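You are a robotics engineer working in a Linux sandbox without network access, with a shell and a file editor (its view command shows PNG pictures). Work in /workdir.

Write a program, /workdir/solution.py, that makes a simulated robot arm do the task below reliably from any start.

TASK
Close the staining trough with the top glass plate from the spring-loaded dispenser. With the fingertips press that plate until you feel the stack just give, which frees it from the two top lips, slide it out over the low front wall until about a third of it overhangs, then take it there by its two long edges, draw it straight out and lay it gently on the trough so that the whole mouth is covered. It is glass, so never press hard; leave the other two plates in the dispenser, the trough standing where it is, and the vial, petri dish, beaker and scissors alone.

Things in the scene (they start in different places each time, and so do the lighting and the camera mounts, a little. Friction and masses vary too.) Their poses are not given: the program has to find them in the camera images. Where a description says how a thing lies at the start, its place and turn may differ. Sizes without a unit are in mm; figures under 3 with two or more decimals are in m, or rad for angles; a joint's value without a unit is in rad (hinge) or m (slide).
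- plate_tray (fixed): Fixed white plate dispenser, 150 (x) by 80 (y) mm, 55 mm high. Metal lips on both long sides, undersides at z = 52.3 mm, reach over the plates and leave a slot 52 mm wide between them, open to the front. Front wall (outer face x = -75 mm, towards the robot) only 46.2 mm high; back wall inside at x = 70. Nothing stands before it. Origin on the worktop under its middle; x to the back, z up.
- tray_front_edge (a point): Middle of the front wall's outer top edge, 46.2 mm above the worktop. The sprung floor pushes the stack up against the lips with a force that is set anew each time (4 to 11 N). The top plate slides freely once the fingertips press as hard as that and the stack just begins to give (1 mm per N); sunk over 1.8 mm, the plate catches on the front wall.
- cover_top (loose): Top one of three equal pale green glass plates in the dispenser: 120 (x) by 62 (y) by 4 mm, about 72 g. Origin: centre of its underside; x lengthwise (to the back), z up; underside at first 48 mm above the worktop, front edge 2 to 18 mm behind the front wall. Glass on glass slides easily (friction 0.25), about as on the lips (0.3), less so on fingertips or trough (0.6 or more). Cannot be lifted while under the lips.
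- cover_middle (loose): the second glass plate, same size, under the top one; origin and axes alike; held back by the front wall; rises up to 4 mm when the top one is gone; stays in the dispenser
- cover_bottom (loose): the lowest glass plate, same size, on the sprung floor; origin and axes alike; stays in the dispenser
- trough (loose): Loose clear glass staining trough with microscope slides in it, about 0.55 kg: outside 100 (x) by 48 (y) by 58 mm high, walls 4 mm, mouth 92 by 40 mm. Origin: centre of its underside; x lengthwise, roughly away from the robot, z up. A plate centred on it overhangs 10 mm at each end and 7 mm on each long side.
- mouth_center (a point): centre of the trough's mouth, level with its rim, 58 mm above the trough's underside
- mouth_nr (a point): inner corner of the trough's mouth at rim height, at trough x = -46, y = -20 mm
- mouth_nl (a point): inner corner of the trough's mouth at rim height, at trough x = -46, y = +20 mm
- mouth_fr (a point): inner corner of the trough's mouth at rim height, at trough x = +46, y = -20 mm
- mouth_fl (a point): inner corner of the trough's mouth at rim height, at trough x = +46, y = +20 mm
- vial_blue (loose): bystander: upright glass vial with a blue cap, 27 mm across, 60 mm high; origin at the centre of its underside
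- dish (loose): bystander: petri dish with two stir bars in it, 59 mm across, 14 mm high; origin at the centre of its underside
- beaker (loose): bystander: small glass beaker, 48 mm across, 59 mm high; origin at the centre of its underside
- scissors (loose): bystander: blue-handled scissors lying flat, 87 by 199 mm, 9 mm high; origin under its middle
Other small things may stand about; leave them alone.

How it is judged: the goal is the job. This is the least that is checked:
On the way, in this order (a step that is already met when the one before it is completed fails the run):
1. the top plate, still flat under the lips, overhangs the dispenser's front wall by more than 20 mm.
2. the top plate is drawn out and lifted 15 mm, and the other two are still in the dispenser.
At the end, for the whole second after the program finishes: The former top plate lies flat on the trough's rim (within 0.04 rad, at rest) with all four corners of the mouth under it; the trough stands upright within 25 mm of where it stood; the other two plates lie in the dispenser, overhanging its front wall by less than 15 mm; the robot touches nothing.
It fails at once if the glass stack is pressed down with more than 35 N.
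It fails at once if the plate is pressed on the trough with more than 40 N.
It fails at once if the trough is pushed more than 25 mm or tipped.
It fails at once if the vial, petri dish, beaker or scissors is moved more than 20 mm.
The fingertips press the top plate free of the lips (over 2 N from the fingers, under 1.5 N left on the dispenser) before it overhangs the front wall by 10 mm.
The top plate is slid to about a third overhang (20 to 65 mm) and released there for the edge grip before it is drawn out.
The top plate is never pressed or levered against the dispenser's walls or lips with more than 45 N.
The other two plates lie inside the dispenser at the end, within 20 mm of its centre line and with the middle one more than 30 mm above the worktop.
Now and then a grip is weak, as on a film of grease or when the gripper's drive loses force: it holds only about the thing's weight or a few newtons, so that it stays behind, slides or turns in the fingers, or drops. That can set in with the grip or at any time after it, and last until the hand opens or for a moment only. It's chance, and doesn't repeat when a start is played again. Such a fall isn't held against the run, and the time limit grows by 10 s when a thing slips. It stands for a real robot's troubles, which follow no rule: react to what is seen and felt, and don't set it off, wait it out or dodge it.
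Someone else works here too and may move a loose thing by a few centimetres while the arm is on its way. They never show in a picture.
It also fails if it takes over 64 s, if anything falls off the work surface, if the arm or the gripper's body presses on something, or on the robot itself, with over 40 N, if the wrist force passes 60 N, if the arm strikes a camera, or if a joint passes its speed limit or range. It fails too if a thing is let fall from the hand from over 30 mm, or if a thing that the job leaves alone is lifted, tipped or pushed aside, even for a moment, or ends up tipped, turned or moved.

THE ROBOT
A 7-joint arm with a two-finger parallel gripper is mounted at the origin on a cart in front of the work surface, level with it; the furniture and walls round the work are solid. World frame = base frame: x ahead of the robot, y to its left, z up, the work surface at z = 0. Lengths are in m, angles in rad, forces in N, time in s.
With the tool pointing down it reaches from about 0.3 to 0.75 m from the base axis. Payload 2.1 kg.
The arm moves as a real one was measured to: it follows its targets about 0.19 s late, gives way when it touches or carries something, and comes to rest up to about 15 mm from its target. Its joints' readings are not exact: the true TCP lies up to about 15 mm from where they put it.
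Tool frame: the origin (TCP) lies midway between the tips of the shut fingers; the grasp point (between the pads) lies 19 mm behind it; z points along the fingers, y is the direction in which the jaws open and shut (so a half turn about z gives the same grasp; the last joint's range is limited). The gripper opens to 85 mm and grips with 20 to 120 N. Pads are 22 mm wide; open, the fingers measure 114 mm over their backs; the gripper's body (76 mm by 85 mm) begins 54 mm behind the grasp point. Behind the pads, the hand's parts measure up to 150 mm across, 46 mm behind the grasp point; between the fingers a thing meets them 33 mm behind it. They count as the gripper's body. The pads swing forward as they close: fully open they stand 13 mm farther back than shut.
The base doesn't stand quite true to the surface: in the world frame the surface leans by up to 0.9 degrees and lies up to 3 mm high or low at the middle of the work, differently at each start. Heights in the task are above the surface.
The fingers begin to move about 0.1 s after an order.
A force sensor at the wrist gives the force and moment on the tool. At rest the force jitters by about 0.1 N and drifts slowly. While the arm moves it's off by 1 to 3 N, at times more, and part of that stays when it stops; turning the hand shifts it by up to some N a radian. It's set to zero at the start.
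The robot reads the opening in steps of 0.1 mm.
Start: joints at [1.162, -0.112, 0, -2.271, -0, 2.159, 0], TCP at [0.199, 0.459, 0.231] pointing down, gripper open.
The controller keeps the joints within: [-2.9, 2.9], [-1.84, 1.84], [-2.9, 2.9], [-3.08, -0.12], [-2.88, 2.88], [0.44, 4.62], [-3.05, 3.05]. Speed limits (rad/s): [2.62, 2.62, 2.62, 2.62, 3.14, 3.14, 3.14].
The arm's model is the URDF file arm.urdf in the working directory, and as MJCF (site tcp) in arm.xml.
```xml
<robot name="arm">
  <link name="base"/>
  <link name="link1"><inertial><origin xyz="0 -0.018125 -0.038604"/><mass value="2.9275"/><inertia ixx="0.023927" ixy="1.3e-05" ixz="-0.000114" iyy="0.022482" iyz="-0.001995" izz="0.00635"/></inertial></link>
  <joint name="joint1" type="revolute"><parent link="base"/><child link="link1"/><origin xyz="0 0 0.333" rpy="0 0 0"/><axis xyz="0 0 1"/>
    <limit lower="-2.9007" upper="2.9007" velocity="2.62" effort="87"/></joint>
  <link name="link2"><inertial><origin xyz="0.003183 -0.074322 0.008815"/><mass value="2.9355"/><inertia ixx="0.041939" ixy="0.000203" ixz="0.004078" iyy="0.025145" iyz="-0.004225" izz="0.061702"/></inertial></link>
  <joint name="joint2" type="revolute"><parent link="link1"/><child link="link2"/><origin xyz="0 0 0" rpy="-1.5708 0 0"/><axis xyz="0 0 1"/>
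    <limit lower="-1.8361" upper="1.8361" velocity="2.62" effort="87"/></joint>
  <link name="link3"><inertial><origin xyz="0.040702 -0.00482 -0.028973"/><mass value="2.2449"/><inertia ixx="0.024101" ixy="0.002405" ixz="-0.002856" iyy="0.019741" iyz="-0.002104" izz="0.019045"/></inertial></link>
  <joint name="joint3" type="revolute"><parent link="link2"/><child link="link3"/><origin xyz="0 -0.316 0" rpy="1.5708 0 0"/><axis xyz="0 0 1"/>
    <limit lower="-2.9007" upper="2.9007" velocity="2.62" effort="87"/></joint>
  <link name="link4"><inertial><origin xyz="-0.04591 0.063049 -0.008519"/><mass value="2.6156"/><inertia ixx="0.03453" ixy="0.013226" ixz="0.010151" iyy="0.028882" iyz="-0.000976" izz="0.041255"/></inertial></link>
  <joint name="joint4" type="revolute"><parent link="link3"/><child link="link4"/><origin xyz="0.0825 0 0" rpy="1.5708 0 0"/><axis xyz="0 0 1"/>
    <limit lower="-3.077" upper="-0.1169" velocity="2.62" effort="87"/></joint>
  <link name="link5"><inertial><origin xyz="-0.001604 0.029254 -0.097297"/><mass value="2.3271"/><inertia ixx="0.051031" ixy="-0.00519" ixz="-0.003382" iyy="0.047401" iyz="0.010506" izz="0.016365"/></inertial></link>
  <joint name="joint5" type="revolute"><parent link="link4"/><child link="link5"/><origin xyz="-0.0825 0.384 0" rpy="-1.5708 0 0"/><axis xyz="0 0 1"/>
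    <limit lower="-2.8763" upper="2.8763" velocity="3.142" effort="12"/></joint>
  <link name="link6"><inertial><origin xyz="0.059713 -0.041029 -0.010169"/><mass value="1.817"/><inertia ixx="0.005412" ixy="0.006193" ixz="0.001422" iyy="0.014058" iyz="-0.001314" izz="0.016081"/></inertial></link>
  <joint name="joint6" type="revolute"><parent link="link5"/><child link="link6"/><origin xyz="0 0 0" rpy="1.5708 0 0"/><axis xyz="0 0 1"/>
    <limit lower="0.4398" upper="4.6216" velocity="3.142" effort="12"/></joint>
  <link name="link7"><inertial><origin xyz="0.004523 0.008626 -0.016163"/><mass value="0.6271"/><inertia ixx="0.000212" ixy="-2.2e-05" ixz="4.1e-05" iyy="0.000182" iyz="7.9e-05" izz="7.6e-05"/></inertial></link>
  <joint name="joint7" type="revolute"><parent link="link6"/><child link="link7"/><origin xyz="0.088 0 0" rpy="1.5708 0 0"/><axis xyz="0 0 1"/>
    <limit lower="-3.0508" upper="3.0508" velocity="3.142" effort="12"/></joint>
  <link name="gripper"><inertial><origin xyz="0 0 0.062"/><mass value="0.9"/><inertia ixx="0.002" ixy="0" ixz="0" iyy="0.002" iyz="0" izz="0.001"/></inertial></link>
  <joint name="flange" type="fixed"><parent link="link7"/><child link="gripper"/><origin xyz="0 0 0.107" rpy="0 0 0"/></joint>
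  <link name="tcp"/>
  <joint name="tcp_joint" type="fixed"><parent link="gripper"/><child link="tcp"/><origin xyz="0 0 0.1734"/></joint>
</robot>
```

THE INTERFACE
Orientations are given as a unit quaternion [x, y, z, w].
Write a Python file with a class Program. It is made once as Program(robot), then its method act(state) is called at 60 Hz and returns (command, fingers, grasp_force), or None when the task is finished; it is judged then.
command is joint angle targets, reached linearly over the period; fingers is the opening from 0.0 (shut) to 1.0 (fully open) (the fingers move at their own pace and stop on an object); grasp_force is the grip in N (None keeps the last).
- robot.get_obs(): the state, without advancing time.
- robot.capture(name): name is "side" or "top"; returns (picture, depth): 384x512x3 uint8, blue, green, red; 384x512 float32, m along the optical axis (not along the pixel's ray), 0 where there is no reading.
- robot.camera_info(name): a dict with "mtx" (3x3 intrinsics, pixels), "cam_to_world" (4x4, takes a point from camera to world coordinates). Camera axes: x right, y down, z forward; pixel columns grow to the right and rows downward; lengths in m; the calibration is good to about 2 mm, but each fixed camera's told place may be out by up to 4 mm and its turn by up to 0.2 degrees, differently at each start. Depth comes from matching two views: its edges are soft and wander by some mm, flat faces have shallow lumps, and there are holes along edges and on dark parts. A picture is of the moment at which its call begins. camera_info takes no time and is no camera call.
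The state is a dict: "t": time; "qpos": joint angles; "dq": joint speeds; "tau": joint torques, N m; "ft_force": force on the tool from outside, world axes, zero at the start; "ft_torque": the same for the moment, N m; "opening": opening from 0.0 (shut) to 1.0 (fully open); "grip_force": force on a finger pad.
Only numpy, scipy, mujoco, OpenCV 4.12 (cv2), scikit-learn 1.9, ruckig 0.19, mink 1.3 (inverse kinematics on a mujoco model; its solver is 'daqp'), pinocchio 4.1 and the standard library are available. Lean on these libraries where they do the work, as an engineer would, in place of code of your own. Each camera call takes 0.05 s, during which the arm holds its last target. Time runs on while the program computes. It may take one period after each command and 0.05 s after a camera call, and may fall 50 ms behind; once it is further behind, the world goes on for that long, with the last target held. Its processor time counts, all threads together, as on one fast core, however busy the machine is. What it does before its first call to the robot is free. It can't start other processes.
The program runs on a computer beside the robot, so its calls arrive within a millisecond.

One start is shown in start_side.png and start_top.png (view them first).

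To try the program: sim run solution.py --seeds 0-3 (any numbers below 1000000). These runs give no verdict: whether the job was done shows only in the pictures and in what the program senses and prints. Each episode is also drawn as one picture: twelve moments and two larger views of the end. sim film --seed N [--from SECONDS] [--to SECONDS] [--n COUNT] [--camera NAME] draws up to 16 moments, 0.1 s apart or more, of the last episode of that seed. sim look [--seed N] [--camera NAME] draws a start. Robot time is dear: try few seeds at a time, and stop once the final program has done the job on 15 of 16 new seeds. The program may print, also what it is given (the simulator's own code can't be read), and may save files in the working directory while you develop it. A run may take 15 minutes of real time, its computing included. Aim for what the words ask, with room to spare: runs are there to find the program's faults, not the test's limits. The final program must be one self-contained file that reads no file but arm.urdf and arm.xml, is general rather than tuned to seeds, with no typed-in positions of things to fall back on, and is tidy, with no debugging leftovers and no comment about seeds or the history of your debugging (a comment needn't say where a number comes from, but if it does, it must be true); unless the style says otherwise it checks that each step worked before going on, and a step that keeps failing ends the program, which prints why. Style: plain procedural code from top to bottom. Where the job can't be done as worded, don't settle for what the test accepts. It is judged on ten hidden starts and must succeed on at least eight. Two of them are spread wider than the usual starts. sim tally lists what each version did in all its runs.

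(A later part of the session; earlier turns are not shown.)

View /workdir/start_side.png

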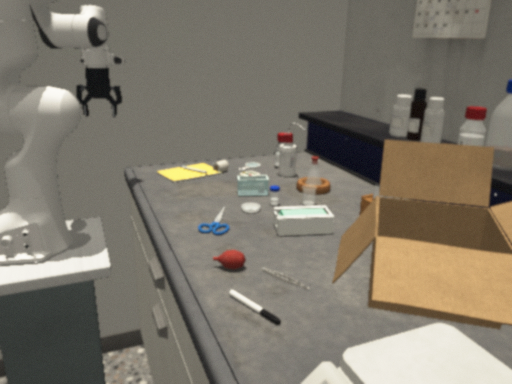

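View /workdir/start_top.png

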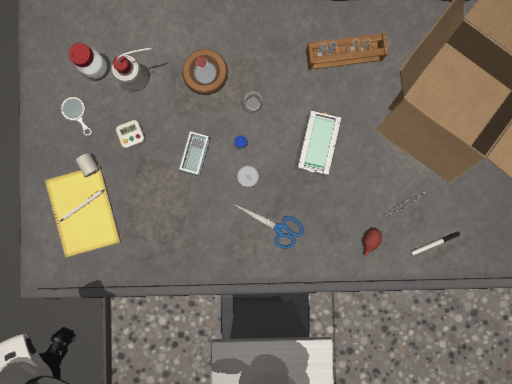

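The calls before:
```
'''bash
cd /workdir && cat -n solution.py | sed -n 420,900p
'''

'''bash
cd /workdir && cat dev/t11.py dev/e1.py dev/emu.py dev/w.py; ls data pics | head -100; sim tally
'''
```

```text
   420	
   421	def correct_hand(rig, error):
   422	    """Take note that the hand really is `error` away from hand_pose()."""
   423	    rig.offset = rig.offset + bearing(rig.measured).inv().apply(error)
   424	
   425	
   426	def tick(rig):
   427	    """One period's command: inverse kinematics of the reference, plus what the soft arm needs to follow it."""
   428	    drag = 0.0 if rig.firm_axis is None else 0.8 * np.clip(rig.firm_axis @ rig.force, -8, 8) * rig.firm_axis
   429	    rig.drag = rig.drag + (drag - rig.drag) * DT / 0.2
   430	    load = rig.drag.copy()
   431	    if rig.press is not None:
   432	        load[2] += rig.press
   433	        rig.reference[2] += ADMITTANCE * DT * np.clip(rig.force[2] - rig.press, -4, 4)
   434	    for axis in rig.soft_axes:
   435	        force = axis @ rig.force
   436	        rig.reference[:3] += ADMITTANCE * DT * (force - np.clip(force, -1.5, 1.5)) * axis
   437	
   438	    rotation = Rotation.from_euler('ZYX', rig.reference[3:]).as_matrix() @ HAND_TO_TOOL
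   439	    rig.task.set_target(mink.SE3.from_rotation_and_translation(mink.SO3.from_matrix(rotation), rig.reference[:3]))
   440	    speed = mink.solve_ik(rig.ik, [rig.task, rig.posture], DT, 'daqp', damping=1e-5, limits=rig.limits)
   441	    rig.ik.integrate_inplace(speed, DT)
   442	    rig.sent.append(rig.ik.q.copy())
   443	    error = rig.sent[0] - rig.state['qpos']
   444	
   445	    jacobian = np.zeros((6, 7))
   446	    mujoco.mj_jacSite(rig.model, rig.data, jacobian[:3], jacobian[3:], rig.model.site('tcp').id)
   447	    if rig.press is not None:
   448	        without_height = np.eye(7) - np.outer(np.linalg.pinv(jacobian, 0.01)[:, 2], jacobian[2])
   449	        error, speed = without_height @ error, without_height @ speed
   450	    torque = np.zeros(7)
   451	    mujoco.mj_mulM(rig.model, rig.data, torque, np.clip((speed - rig.speed) / DT, -5, 5))
   452	    rig.speed = speed
   453	    rig.friction = np.clip(rig.friction + (speed + 3.0 * error) * DT / 0.003, -1, 1)
   454	    rig.integral = np.clip(rig.integral + 1.2 * DT * np.clip(error, -0.01, 0.01), -0.04, 0.04)
   455	    torque += ((JOINT_DAMPING + jacobian.T @ TOOL_DAMPING @ jacobian) @ speed
   456	               + JOINT_FRICTION * rig.friction - jacobian[:3].T @ load)
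   457	    stiffness = JOINT_STIFFNESS + jacobian.T @ TOOL_STIFFNESS @ jacobian
   458	    command = rig.ik.q + rig.integral + np.linalg.solve(stiffness, torque)
   459	    return np.clip(command, *rig.model.jnt_range.T), rig.fingers, GRIP_FORCE
   460	
   461	
   462	def wait(rig, seconds):
   463	    for _ in range(round(seconds / DT)):
   464	        yield tick(rig)
   465	
   466	
   467	def settle(rig, tolerance=0.002):
   468	    """Wait until the hand rests near its reference, for a second at most."""
   469	    yield from wait(rig, 0.25)
   470	    for _ in range(45):
   471	        near = np.linalg.norm(rig.measured[:3, 3] - rig.reference[:3]) < tolerance
   472	        if near and abs(rig.state['dq']).max() < 0.03:
   473	            return
   474	        yield tick(rig)
   475	
   476	
   477	def move(rig, hand, speed=0.35, stop=None, swing=False):
   478	    """Move the hand in a straight line, or swing it round the base. Returns True if stop() ended the move early."""
   479	    goal = pose_vector(hand)
   480	    goal[:3] -= bearing(hand).apply(rig.offset)
   481	    if rig.press is not None:
   482	        goal[2] = rig.reference[2]
   483	    start = rig.reference.copy()
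   484	    if swing:
   485	        radius = (np.hypot(*start[:2]) + np.hypot(*goal[:2])) / 2
   486	        for end in (start, goal):
   487	            end[:2] = np.hypot(*end[:2]), radius * np.arctan2(end[1], end[0])
   488	    acceleration = min(0.8, 5 * speed)
   489	    request, trajectory = ruckig.InputParameter(6), ruckig.Trajectory(6)
   490	    request.current_position, request.target_position = list(start), list(goal)
   491	    request.max_velocity = [speed] * 3 + [0.9, 0.7, 0.7]
   492	    request.max_acceleration = [acceleration] * 3 + [2.5] * 3
   493	    request.max_jerk = [6 * acceleration] * 3 + [15.0] * 3
   494	    request.synchronization = ruckig.Synchronization.Phase
   495	    ruckig.Ruckig(6).calculate(request, trajectory)
   496	    previous = rig.reference.copy()
   497	    for time in np.arange(DT, trajectory.duration + DT, DT):
   498	        if stop is not None and stop():
   499	            return True
   500	        if np.linalg.norm(rig.force) > 25:
   501	            raise StepFailed('the hand ran into something')
   502	        point = np.array(trajectory.at_time(min(time, trajectory.duration))[0])
   503	        if swing:
   504	            point[:2] = point[0] * np.cos(point[1] / radius), point[0] * np.sin(point[1] / radius)
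   505	        rig.reference += point - previous
   506	        previous = point
   507	        yield tick(rig)
   508	    return False
   509	
   510	
   511	def raised(frame, distance):
   512	    frame = frame.copy()
   513	    frame[2, 3] += distance
   514	    return frame
   515	
   516	
   517	def lower_until_touch(rig, hand, speed=0.016):
   518	    """Move slowly down to the hand pose. Returns True if something was touched on the way."""
   519	    zero_force(rig)
   520	    return (yield from move(rig, hand, speed, stop=lambda: rig.force[2] > 1.8))
   521	
   522	
   523	def stop_feeling(rig):
   524	    """Return to plain position control."""
   525	    if rig.press is not None:
   526	        rig.reference[2] = rig.measured[2, 3]
   527	    rig.press, rig.firm_axis, rig.soft_axes = None, None, []
   528	
   529	
   530	def set_fingers(rig, width):
   531	    """Order an opening and wait until the fingers have stopped."""
   532	    rig.fingers = width / FULL_OPENING
   533	    yield from wait(rig, 0.2)
   534	    for _ in range(15):
   535	        before = rig.state['opening']
   536	        yield from wait(rig, 0.1)
   537	        if abs(rig.state['opening'] - before) < 0.003:
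   538	            return
   539	
   540	
   541	def holds_plate(rig):
   542	    return 0.045 < rig.state['opening'] * FULL_OPENING < PLATE[1] + 0.004
   543	
   544	
   545	def grip_is_firm(rig):
   546	    return holds_plate(rig) and rig.state['grip_force'] > GRIP_FORCE / 3
   547	
   548	
   549	def tilt_at(frame):
   550	    """How far the hand leans back at this place; near the base the elbow leaves no room for the full lean."""
   551	    return np.interp(np.hypot(*frame[:2, 3]), [0.24, 0.31, 0.43], [-0.2, 0.0, TILT])
   552	
   553	
   554	def within_reach(frame):
   555	    """The frame, moved aside if it is too near the base."""
   556	    frame = frame.copy()
   557	    if np.hypot(*frame[:2, 3]) < NEAREST:
   558	        frame[1, 3] = np.copysign(np.sqrt(NEAREST ** 2 - frame[0, 3] ** 2), frame[1, 3])
   559	    return frame
   560	
   561	
   562	def step_back(rig, place):
   563	    """Lift the fingers clear and take the hand back to a place, for the top camera to see past it."""
   564	    yield from move(rig, raised(hand_pose(rig), 0.035), 0.2)
   565	    rig.fingers = 1.0
   566	    place = within_reach(place)
   567	    yield from move(rig, shifted(place, pitch=-tilt_at(place)))
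   568	    yield from wait(rig, 0.2)
   569	
   570	
   571	# A grip says how the plate sits in the hand: it is pinched at a pivot `depth` behind the TCP,
   572	# the hand leans back by `tilt` against it, and its centre lies `ahead` of the pivot. If the grip
   573	# has been weak, the plate has since turned down about the pivot by `droop`.
   574	
   575	def hand_for(grip, pivot):
   576	    return shifted(shifted(pivot, pitch=-grip.tilt), z=-grip.depth)
   577	
   578	
   579	def pivot_of(grip, hand):
   580	    return shifted(hand, z=grip.depth, pitch=grip.tilt)
   581	
   582	
   583	# ---------------------------------------------------------------- The steps
   584	
   585	def locate_fingertips(rig, scene):
   586	    """Show the shut fingertips to the top camera over the dispenser and correct the hand's place."""
   587	    rig.fingers = 0.0
   588	    above = shifted(scene.tray, x=PRESS_AT, z=0.1)
   589	    above[:3, :3] = bearing(above).as_matrix()
   590	    for tilt in (0.6, 0.7, 0.8):
   591	        yield from move(rig, shifted(above, pitch=-tilt), 0.45, swing=True)
   592	        yield from settle(rig, 0.006)
   593	        error = see_fingertips(scene, take_view(rig), hand_pose(rig))
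   594	        if error is not None:
   595	            correct_hand(rig, error)
   596	            yield from move(rig, shifted(above, z=-0.01, pitch=-TILT))
   597	            return
   598	    raise StepFailed('the fingertips are not to be seen')
   599	
   600	
   601	def press_until_stack_gives(rig):
   602	    """Raise the force until the fingertips sink clearly. Returns False if they never do."""
   603	    rig.press = 2.5
   604	    yield from wait(rig, 0.5)
   605	    record = []
   606	    while rig.press < 15:
   607	        record.append((rig.force[2], rig.measured[2, 3]))
   608	        lighter = [z for force, z in record if force < rig.force[2] - 1.5]
   609	        if (lighter[-1] if lighter else record[0][1]) - rig.measured[2, 3] > 0.0008:
   610	            rig.press = rig.force[2]
   611	            yield from wait(rig, 0.4)
   612	            return True
   613	        rig.press += 3.5 * DT
   614	        yield tick(rig)
   615	    return False
   616	
   617	
   618	def press_and_slide(rig, scene, overhang):
   619	    """Press the top plate just free of the lips and slide it from this overhang to the wanted one."""
   620	    back_edge = TRAY_FRONT - overhang + PLATE[0]
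   621	    tcp_height = STACK_TOP + PAD_HALF_WIDTH * np.sin(TILT)
   622	    contact = shifted(scene.tray, x=min(PRESS_AT, back_edge - 0.015), z=tcp_height, pitch=-TILT)
   623	    rig.fingers = 0.0
   624	    yield from move(rig, raised(contact, 0.024), 0.25)
   625	    yield from settle(rig)
   626	    if not (yield from lower_until_touch(rig, raised(contact, -0.022))):
   627	        raise StepFailed('the fingertips did not meet the plate')
   628	    sight = contact[:3, 3] - scene.first_view.camera[:3, 3]
   629	    height_error = sight / sight[2] * (contact[2, 3] - hand_pose(rig)[2, 3])
   630	    if (yield from press_until_stack_gives(rig)):
   631	        correct_hand(rig, height_error)
   632	        print(f'The stack gives at {rig.press:.1f} N.')
   633	        goal = contact.copy()
   634	        goal[:3, 3] = hand_pose(rig)[:3, 3] + (overhang - OVERHANG) * scene.tray[:3, 0]
   635	        rig.firm_axis = scene.tray[:3, 0]
   636	        yield from move(rig, goal, 0.025)
   637	        yield from wait(rig, 0.3)
   638	    stop_feeling(rig)
   639	
   640	
   641	def look_at_overhang(rig, scene, most):
   642	    yield from step_back(rig, shifted(scene.tray, x=TRAY_FRONT - most - 0.06, z=0.1))
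   643	    overhang = see_overhang(scene, take_view(rig))
   644	    print(f'The plate overhangs by {1000 * overhang:.0f} mm.')
   645	    return overhang
   646	
   647	
   648	def slide_plate_out(rig, scene):
   649	    """Returns the overhang once it is about a third."""
   650	    overhang = -START_GAP
   651	    for _ in range(ATTEMPTS):
   652	        yield from press_and_slide(rig, scene, overhang)
   653	        overhang = yield from look_at_overhang(rig, scene, OVERHANG + 0.015)
   654	        if abs(overhang - OVERHANG - 0.002) < 0.014:
   655	            return overhang
   656	    raise StepFailed('the top plate does not slide out to a third')
   657	
   658	
   659	def close_on_plate(rig, seconds):
   660	    """Close the fingers, letting the plate centre the hand. Returns whether they hold it."""
   661	    rig.soft_axes = [rig.measured[:3, 1].copy()]
   662	    for width in np.linspace(rig.fingers * FULL_OPENING, PLATE[1] - 0.004, round(seconds / DT)):
   663	        rig.fingers = width / FULL_OPENING
   664	        yield tick(rig)
   665	    yield from set_fingers(rig, 0.0)
   666	    return holds_plate(rig)
   667	
   668	
   669	def check_far_end(rig, scene, grip, view):
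   670	    """Correct the grip and the hand's place from where the held plate's far end is seen."""
   671	    pivot = shifted(pivot_of(grip, hand_pose(rig)), pitch=grip.droop)
   672	    expected = shifted(pivot, x=grip.ahead, z=PLATE[2] / 2)
   673	    seen, contrast = match_plate(scene, view, expected, (0.035, 0.016, 0), (0.01, 1.0))
   674	    if contrast > 0.3:
   675	        along, across, _ = to_local(expected, seen[:3, 3])
   676	        grip.ahead += along
   677	        correct_hand(rig, across * expected[:3, 1])
   678	
   679	
   680	def draw_plate_out(rig, scene, overhang):
   681	    """Take the overhanging end by its long edges and draw the plate clear. Returns the grip, or None."""
   682	    from_edge = min(GRIP_FROM_EDGE, overhang - GRIP_FROM_WALL)
   683	    height = STACK_TOP - PLATE[2] / 2
   684	    start = shifted(scene.tray, x=TRAY_FRONT - overhang + from_edge, z=height)
   685	    end = shifted(scene.tray, x=TRAY_FRONT - 0.016 - PLATE[0] + from_edge, z=height)
   686	    grip = SimpleNamespace(tilt=tilt_at(end), depth=0.018, droop=0.0, ahead=PLATE[0] / 2 - from_edge)
   687	
   688	    yield from move(rig, raised(hand_for(grip, start), 0.027), 0.25)
   689	    yield from settle(rig)
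   690	    zero_force(rig)
   691	    if (yield from move(rig, hand_for(grip, start), 0.04, stop=lambda: rig.force[2] > 4)):
   692	        return None
   693	    yield from settle(rig)
   694	    zero_force(rig)
   695	    if not (yield from close_on_plate(rig, 0.5)):
   696	        return None
   697	    correct_hand(rig, to_local(pivot_of(grip, hand_pose(rig)), start[:3, 3])[1] * start[:3, 1])
   698	
   699	    rig.firm_axis, rig.soft_axes = scene.tray[:3, 0], [scene.tray[:3, 1], scene.tray[:3, 2]]
   700	    for _ in range(ATTEMPTS):
   701	        stopped = yield from move(rig, hand_for(grip, end), 0.045, stop=lambda: not grip_is_firm(rig))
   702	        yield from wait(rig, 0.3)
   703	        to_go = to_local(end, pivot_of(grip, hand_pose(rig))[:3, 3])[0]
   704	        if not holds_plate(rig) or (not grip_is_firm(rig) and to_go > 0.03):
   705	            break
   706	        if stopped:
   707	            yield from move(rig, hand_for(grip, end), 0.045, stop=lambda: not holds_plate(rig))
   708	            yield from wait(rig, 0.3)
   709	            if not holds_plate(rig):
   710	                break
   711	        check_far_end(rig, scene, grip, take_view(rig))
   712	        far_end = to_world(pivot_of(grip, hand_pose(rig)), (grip.ahead + PLATE[0] / 2, 0, 0))
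   713	        gap = TRAY_FRONT - to_local(scene.tray, far_end)[0]
   714	        if gap > 0.006:
   715	            return grip
   716	        end = shifted(end, x=gap - 0.018)
   717	    return None
   718	
   719	
   720	def take_plate(rig, scene, overhang):
   721	    """Draw the plate out, gripping anew if it stays behind. Returns the grip, or None if it has fallen."""
   722	    for _ in range(ATTEMPTS):
   723	        grip = yield from draw_plate_out(rig, scene, overhang)
   724	        stop_feeling(rig)
   725	        if grip is not None:
   726	            return grip
   727	        print('The plate did not come with the fingers.')
   728	        yield from set_fingers(rig, FULL_OPENING)
   729	        overhang = yield from look_at_overhang(rig, scene, PLATE[0])
   730	        if not 0.025 < overhang < 0.112:
   731	            return None
   732	    raise StepFailed('the plate cannot be drawn out of the dispenser')
   733	
   734	
   735	def grip_places(scene, view, plate):
   736	    """Places along a loose plate, best first by the room there is for the fingers and the knuckles."""
   737	    busy, height = clutter(scene, view), heights(view, plate)
   738	
   739	    def crowding(x):
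   740	        xs = np.linspace(x - 0.016, x + 0.016, 9)
   741	        fingers = lattice(xs, np.outer([-1, 1], [0.041, 0.048, 0.055]).ravel())
   742	        knuckles = lattice(np.linspace(x - 0.04, x + 0.015, 12), np.linspace(-0.08, 0.08, 33), 0.05)
   743	        return (sample(view, busy, to_world(plate, fingers)[None]).mean() + 4 * abs(x + 0.02)
   744	                + sample(view, height > 0.035, to_world(plate, knuckles)[None]).max())
   745	
   746	    return sorted(np.linspace(-0.04, 0.04, 7), key=crowding)
   747	
   748	
   749	def pick_plate_up(rig, scene, view):
   750	    """Find the loose plate and take it by its long edges. Returns the grip, or None."""
   751	    plate = see_loose_plate(scene, view)
   752	    if plate is None:
   753	        raise StepFailed('the plate is lost and not to be seen')
   754	    on_table = to_local(scene.table, plate[:3, 3])[2] < 0.014
   755	    tilt = np.clip(tilt_at(shifted(plate, x=-0.04)) - np.arcsin(plate[2, 0]), 0.0, TILT)
   756	    corner = PAD_HALF_WIDTH * np.tan(tilt)
   757	    for attempt, along in enumerate(grip_places(scene, view, plate)[:3]):
   758	        grip = SimpleNamespace(tilt=tilt, depth=TIP_SETBACK_OPEN + PLATE[2] / 2 + 0.002, droop=0.0, ahead=-along)
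   759	        hand = hand_for(grip, shifted(plate, x=along, z=-PLATE[2] / 2))
   760	        if attempt == 0:
   761	            yield from move(rig, raised(hand, CARRY_HEIGHT - hand[2, 3]), 0.45, swing=True)
   762	        yield from move(rig, raised(hand, 0.025), 0.2)
   763	        yield from settle(rig)
   764	        touched = yield from lower_until_touch(rig, raised(hand, -0.015 if on_table else 0.0), 0.02)
   765	        if hand_pose(rig)[2, 3] > hand[2, 3] + corner + 0.011:
   766	            yield from move(rig, raised(hand_pose(rig), 0.02), 0.2)
   767	            continue
   768	        if touched:
   769	            # The tips must stay down on the support while they swing in, or they pass over the thin edge.
   770	            rig.press = 3.0
   771	            grip.depth = TIP_SETBACK_ON_PLATE + PLATE[2] / 2 - corner
   772	        yield from wait(rig, 0.3)
   773	        held = yield from close_on_plate(rig, 1.2)
   774	        stop_feeling(rig)
   775	        return grip if held else None
   776	    raise StepFailed('there is no room for the fingers beside the plate')
   777	
   778	
   779	def free_spot(rig, scene):
   780	    """A nearby clear stretch of worktop: a frame at its far end, x away from the robot."""
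   781	    busy = clutter(scene, scene.first_view)
   782	    area = lattice(np.linspace(-0.16, 0.02, 46), np.linspace(-0.07, 0.07, 36))
   783	
   784	    def crowding(place):
   785	        points = to_world(place, area)
   786	        near_trough = (abs(to_local(scene.trough, points)[:, :2]) < (0.07, 0.045)).all(axis=1)
   787	        taken = sample(scene.first_view, busy, points[None]).mean() + near_trough.mean()
   788	        return taken + 0.005 * np.linalg.norm(place[:3, 3] - rig.measured[:3, 3])
   789	
   790	    return min((shifted(shifted(scene.table, yaw=turn), x=distance)
   791	                for turn in np.arange(-0.7, 0.71, 0.04) for distance in np.arange(0.54, 0.73, 0.03)), key=crowding)
   792	
   793	
   794	def put_plate_down(rig, scene, grip):
   795	    """Stand a hanging plate's low end on a free spot, swing the plate flat about it, and let go."""
   796	    spot, length = free_spot(rig, scene), grip.ahead + PLATE[0] / 2
   797	    tilt = np.clip(grip.tilt + grip.droop - 0.6, 0.0, 0.6)
   798	    droop = grip.tilt + grip.droop - tilt
   799	
   800	    def hand_at(back, height, lean):
   801	        return shifted(shifted(spot, x=-back, z=height, pitch=-lean), z=-grip.depth)
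   802	
   803	    def pivot_height():
   804	        return to_local(scene.table, pivot_of(grip, hand_pose(rig))[:3, 3])[2]
   805	
   806	    back = length * np.cos(droop)
   807	    yield from move(rig, raised(hand_pose(rig), HANGING_HEIGHT - CARRY_HEIGHT), 0.25)
   808	    yield from move(rig, hand_at(back, HANGING_HEIGHT, tilt), 0.35, swing=True)
   809	    yield from move(rig, hand_at(back, PLATE[0] * np.sin(droop) + 0.028, tilt), 0.2)
   810	    yield from settle(rig, 0.004)
   811	    yield from lower_until_touch(rig, hand_at(back, 0.025, tilt), 0.03)
   812	    # A steep plate would jam, so it is first dragged to a slant, and the hand keeps going back a
   813	    # little farther than the arc: the worktop's friction then helps the turn.
   814	    rig.press = 8.0
   815	    yield from move(rig, hand_at(back + 0.03, 0.0, tilt), 0.035)
   816	    stop_feeling(rig)
   817	    slant = np.arcsin(np.clip(pivot_height() / length, 0.3, 0.9))
   818	    for step, angle in enumerate(np.linspace(slant, 0.27, 4)[1:], 1):
   819	        back = length * np.cos(angle) + 0.01 * step
   820	        lean = min(tilt, angle - 0.1)
   821	        yield from move(rig, hand_at(back, length * np.sin(angle), lean), 0.06)
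   822	    yield from move(rig, hand_at(back, 0.008, lean), 0.02, stop=lambda: rig.force[2] > 7)
   823	    if pivot_height() > 0.03:
   824	        raise StepFailed('the plate cannot be put down flat')
   825	    yield from move(rig, raised(hand_pose(rig), 0.002), 0.05)
   826	    yield from set_fingers(rig, FULL_OPENING)
   827	
   828	
   829	def wait_before_trough(rig, scene, grip):
   830	    """Carry the plate to just before the trough and look at both. Returns False if the plate has left the hand."""
   831	    for distance in (WAIT_BEFORE_TROUGH, WAIT_BEFORE_TROUGH + 0.03):
   832	        rise = CARRY_HEIGHT - 0.01 - pivot_of(grip, hand_pose(rig))[2, 3]
   833	        yield from move(rig, raised(hand_pose(rig), max(0.0, rise)), 0.25)
   834	        if not holds_plate(rig):
   835	            return False
   836	        waiting = within_reach(shifted(scene.trough, x=-distance, z=CARRY_HEIGHT))
   837	        yield from move(rig, hand_for(grip, shifted(waiting, pitch=grip.tilt - tilt_at(waiting))), 0.3, swing=True)
   838	        yield from settle(rig, 0.005)
   839	        view, side_view = take_view(rig), take_view(rig, 'side')
   840	        trough = find_trough(scene, view)
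   841	        if trough is not None:
   842	            scene.trough, scene.side_view = trough, side_view
   843	            break
   844	    else:
   845	        raise StepFailed('the trough is no longer to be seen')
   846	    if not holds_plate(rig):
   847	        return False
   848	    if grip.ahead > 0.015:
   849	        droop = see_droop(scene, [view, side_view], pivot_of(grip, hand_pose(rig)), grip.ahead + PLATE[0] / 2)
   850	        grip.droop = droop if droop > 0.12 else 0.0
   851	        if grip.droop > 0.3:
   852	            print(f'The plate has turned by {droop:.1f} rad in the fingers.')
   853	            yield from put_plate_down(rig, scene, grip)
   854	            return False
   855	    check_far_end(rig, scene, grip, view)
   856	    return True
   857	
   858	
   859	def lay_plate_on_trough(rig, scene, grip):
   860	    """Lower the plate until it rests on the rim, and let go. Returns False if the plate is lost on the way."""
   861	    for _ in range(ATTEMPTS):
   862	        if not (yield from wait_before_trough(rig, scene, grip)):
   863	            return False
   864	        resting = hand_for(grip, shifted(scene.trough, x=-grip.ahead, z=TROUGH[2] + PLATE[2] / 2))
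   865	        clearance = 0.024 + grip.droop * (grip.ahead + TROUGH[0] / 2)
   866	        yield from move(rig, raised(resting, clearance + 0.024), 0.25)
   867	        yield from move(rig, raised(resting, clearance), 0.1)
   868	        yield from settle(rig)
   869	        if trough_has_moved(rig, scene) and holds_plate(rig):
   870	            print('The trough has been moved.')
   871	            continue
   872	
   873	        def height():
   874	            return hand_pose(rig)[2, 3] - resting[2, 3]
   875	
   876	        def landed():
   877	            # Well above the rim only a drooping end can touch; a little more force swings it level.
   878	            return rig.force[2] > (1.8 if height() < 0.006 else 7.0) or not holds_plate(rig)
   879	
   880	        zero_force(rig)
   881	        touched = yield from move(rig, raised(resting, -0.02), 0.015, stop=landed)
   882	        if not holds_plate(rig):
   883	            return False
   884	        if not touched or height() > 0.011:
   885	            print('The plate does not come to rest on the rim.')
   886	            continue
   887	        rig.press = 3.5
   888	        yield from wait(rig, 0.5)
   889	        rig.press = 1.0
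   890	        yield from wait(rig, 0.3)
   891	        stop_feeling(rig)
   892	        yield from set_fingers(rig, PLATE[1] + 0.011)
   893	        return True
   894	    raise StepFailed('the plate cannot be brought to rest on the trough')
   895	
   896	
   897	def go_out_of_view(rig):
   898	    yield from move(rig, raised(hand_pose(rig), max(0.0, CARRY_HEIGHT - rig.measured[2, 3])), 0.3)
   899	    rig.fingers = 1.0
   900	    yield from move(rig, rig.home, 0.45, swing=True)
```

```text
import pickle,sys,glob,time;sys.path.insert(0,'.');sys.path.insert(0,'dev')
from solution import *
import solution as S
from t3 import mk
np.set_printoptions(precision=1,suppress=True,linewidth=200)
f=S.match
def w(*a):
    r=f(*a);print('%.2f'%r[1],end=' ');return r
S.match=w
ims=[]
for fn in sorted(glob.glob('data/w_*')):
  LOG,VIEWS,sc,OUT=pickle.load(open(fn,'rb'));o=[]
  for v in VIEWS:
    if v[2]=='locate_fingertips':
        v=mk(v);e=see_fingertips(sc,v,v.hand)
        ratio=brightness(sc,v)/(brightness(sc,sc.first_view)+.01)
        g=to_world(v.hand,lattice(0,np.linspace(-.03,.03,25),np.linspace(-.02,.05,25)))[None]
        print(fn,None if e is None else e*1e3,np.round(np.percentile(sample(v,ratio,g),[3,10,25])*100), v.colour.max(),sc.table_colour)
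        if e is not None:
            h=v.hand.copy();h[:3,3]+=e;g=lattice(np.linspace(.025,-.03,220),np.linspace(.03,-.03,240)).reshape(220,240,3)
            lv=at_height(sc.table,h,to_local(sc.table,h[:3,3])[2]);im=sample(v,v.colour,to_world(lv,g)).astype(np.uint8);cv2.circle(im,(120,100),3,(0,0,255),-1);cv2.line(im,(80,64),(160,64),(0,0,255));ims.append(im)
while len(ims)%6:ims.append(ims[0]*0)
cv2.imwrite('data/a.png',np.vstack([np.hstack(ims[i:i+6]) for i in range(0,len(ims),6)]))
import sys;sys.path.insert(0,'/workdir/dev')
import emu
Program=emu.make({(673,81):('wait_before_trough',0.5,.25,None),(625,259):('wait_before_trough',2.2,.5,68),(587,190):('wait_before_trough',.5,.6,None),(612,-130):('wait_before_trough',.5,.03,None)})
import sys;sys.path.insert(0,'/workdir/dev')
import w
def make(cases):
  class Program(w.Program):
    t0=None;done=False
    def act(s,st):
        r=super().act(st)
        if r is None or not w.LOG or s.done: return r
        key=min(cases,key=lambda k:abs(k[0]-w.SC[0].tray[0,3]*1e3)+abs(k[1]-w.SC[0].tray[1,3]*1e3))
        tag,delay,dur,width=cases[key]
        if s.t0 is None and tag in w.LOG[-1]['tag']: s.t0=st['t']+delay
        if s.t0 is not None and st['t']>s.t0:
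            if width is None:
                if not hasattr(s,'wd'): s.wd=60.6;s.t1=None
                if s.t1 is None:
                    if st['grip_force']<2.2: s.t1=st['t'];w.pr('EMU weak',s.wd)
                    else: s.wd+=.03 if st['grip_force']>8 else .008
                if (s.t1 and st['t']>s.t1+dur) or r[1]>.5: s.done=True;w.pr('EMU over');return r
                return r[0],s.wd/85,r[2]
            if st['t']>s.t0+dur or r[1]>.5: s.done=True;w.pr('EMU over')
            else: return r[0],width/85,r[2]
        return r
  return Program
import sys,pickle,time,os
sys.path.insert(0,'/workdir')
import numpy as np
import solution as S
LOG=[];VIEWS=[];OUT=[];RIG=[None]
def stack():
    f=sys._getframe(2);n=[]
    while f:
        if f.f_code.co_filename.endswith('solution.py') and f.f_code.co_name not in('act','do_job'):n.append(f.f_code.co_name)
        f=f.f_back
    return '/'.join(n[::-1])
def pr(*a):
    print('%.1f'%RIG[0].state['t'],*a);OUT.append((RIG[0].state['t'],a))
S.print=pr
_t=S.tick
def tick(rig):
    r=_t(rig);LOG.append(dict(rig.state,ref=rig.reference.copy(),meas=rig.measured.copy(),hand=S.hand_pose(rig),F=rig.force.copy(),press=rig.press,tag=stack(),integ=rig.integral.copy(),qr=rig.ik.q.copy()));return r
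S.tick=tick
_v=S.take_view
def tv(rig,name='top'):
    v=_v(rig,name);VIEWS.append((rig.state['t'],name,stack(),v.colour.astype(np.float16),v.depth.astype(np.float32),v.mtx,v.camera,S.hand_pose(rig)));return v
S.take_view=tv
SC=[]
def wrap(n,fmt):
    f=getattr(S,n)
    def g(*a):
        r=f(*a);pr('   ',n,fmt(r,a));return r
    setattr(S,n,g)
np.set_printoptions(precision=1,suppress=True,linewidth=200)
wrap('survey',lambda r,a:(SC.append(r),S.pose_vector(r.tray)*1e3)[1])
wrap('find_trough',lambda r,a:None if r is None else S.pose_vector(r)*1e3)
wrap('correct_hand',lambda r,a:(a[1]*1e3,a[0].offset*1e3))
wrap('trough_has_moved',lambda r,a:r)
_m=S.match
def mt(*a):
    r=_m(*a)
    if sys._getframe(1).f_code.co_name in('see_fingertips','find_trough'):pr('      contrast %.2f'%r[1])
    return r
S.match=mt
wrap('see_droop',lambda r,a:'%.3f'%r)
wrap('match_plate',lambda r,a:(S.to_local(a[2],r[0][:3,3])*1e3,'%.2f'%r[1]))
wrap('see_loose_plate',lambda r,a:None if r is None else S.pose_vector(r)*1e3)
class Program(S.Program):
    def __init__(s,r):
        super().__init__(r);RIG[0]=s.rig
    def act(s,st):
        try: r=super().act(st)
        except Exception:
            s.dump();raise
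        if r is None or (st['t']>63 and not hasattr(s,'d')): s.d=1;s.dump()
        return r
    def dump(s):
        n='/workdir/data/w_%d_%d.pkl'%tuple(SC[0].tray[:2,3]*1e3);pickle.dump((LOG,VIEWS,SC[0],OUT),open(n,'wb'));print(n)
data:
a.png
b.png
c.png
d.png
e.png
ex1.pkl
ex2_587.pkl
ex2_626.pkl
ex2_673.pkl
s0.pkl
s1.pkl
s2.pkl
s3.pkl
s4.pkl
s5.pkl
st
w_494_117.pkl
w_516_-101.pkl
w_547_279.pkl
w_564_-16.pkl
w_570_110.pkl
w_574_250.pkl
w_587_190.pkl
w_589_-138.pkl
w_612_-130.pkl
w_612_183.pkl
w_625_-64.pkl
w_625_259.pkl
w_626_68.pkl
w_647_162.pkl
w_672_-71.pkl
w_673_81.pkl
w_684_-195.pkl
x.npy

pics:
film_10_0.png
film_10_2.png
film_10_4.png
film_12_0.png
film_12_3.png
film_13_3.png
film_17_1.png
film_17_2.png
film_17_4.png
film_17_5.png
film_21_0.png
film_21_1.png
film_21_2.png
film_21_3.png
film_25_0.png
film_25_1.png
film_25_2.png
film_25_3.png
film_29_0.png
film_29_2.png
film_29_4.png
film_29_5.png
film_35_10.png
film_35_11.png
film_35_6.png
film_35_7.png
film_35_8.png
film_35_9.png
film_71_11.png
film_71_19.png
film_71_24.png
film_71_25.png
film_71_28.png
film_71_30.png
film_7_1.png
part_0_3.png
part_1_0.png
part_2_2.png
part_3_0.png
part_4_0.png
part_5_0.png
version 1, dev/cap.py: 6 runs, on seeds 0-5; peak wrist force 0 N, highest fall 0 mm, largest shift of a thing to be left alone 0 mm
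version 2, dev/ex1.py: 1 runs, on seeds 1; peak wrist force 16 N, highest fall 0 mm, largest shift of a thing to be left alone 0 mm
version 3, dev/ex2.py: 3 runs, on seeds 0,2,4; peak wrist force 11 N, highest fall 0 mm, largest shift of a thing to be left alone 0 mm
version 4, dev/w.py: 2 runs, on seeds 0,3; peak wrist force 11 N, highest fall 0 mm, largest shift of a thing to be left alone 0 mm
version 5, dev/ex3.py: 1 runs, on seeds 3; peak wrist force 15 N, highest fall 0 mm, largest shift of a thing to be left alone 0 mm
version 6, dev/w.py: 16 runs, on seeds 1-2,4-11,19,24-25,28,30; peak wrist force 13 N, highest fall 1 mm, largest shift of a thing to be left alone 0 mm
version 7, dev/e1.py: 4 runs, on seeds 0-3; peak wrist force 11 N, highest fall 61 mm, largest shift of a thing to be left alone 11 mm
version 8, dev/e1.py: 4 runs, on seeds 0-3; peak wrist force 12 N, highest fall 74 mm, largest shift of a thing to be left alone 149 mm
version 9, dev/e1.py: 4 runs, on seeds 0,2,4-5; peak wrist force 29 N, highest fall 96 mm, largest shift of a thing to be left alone 22 mm
version 10, dev/cap.py: 30 runs, on seeds 11-40; peak wrist force 0 N, highest fall 0 mm, largest shift of a thing to be left alone 0 mm
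The program as it stands hasn't run.
```

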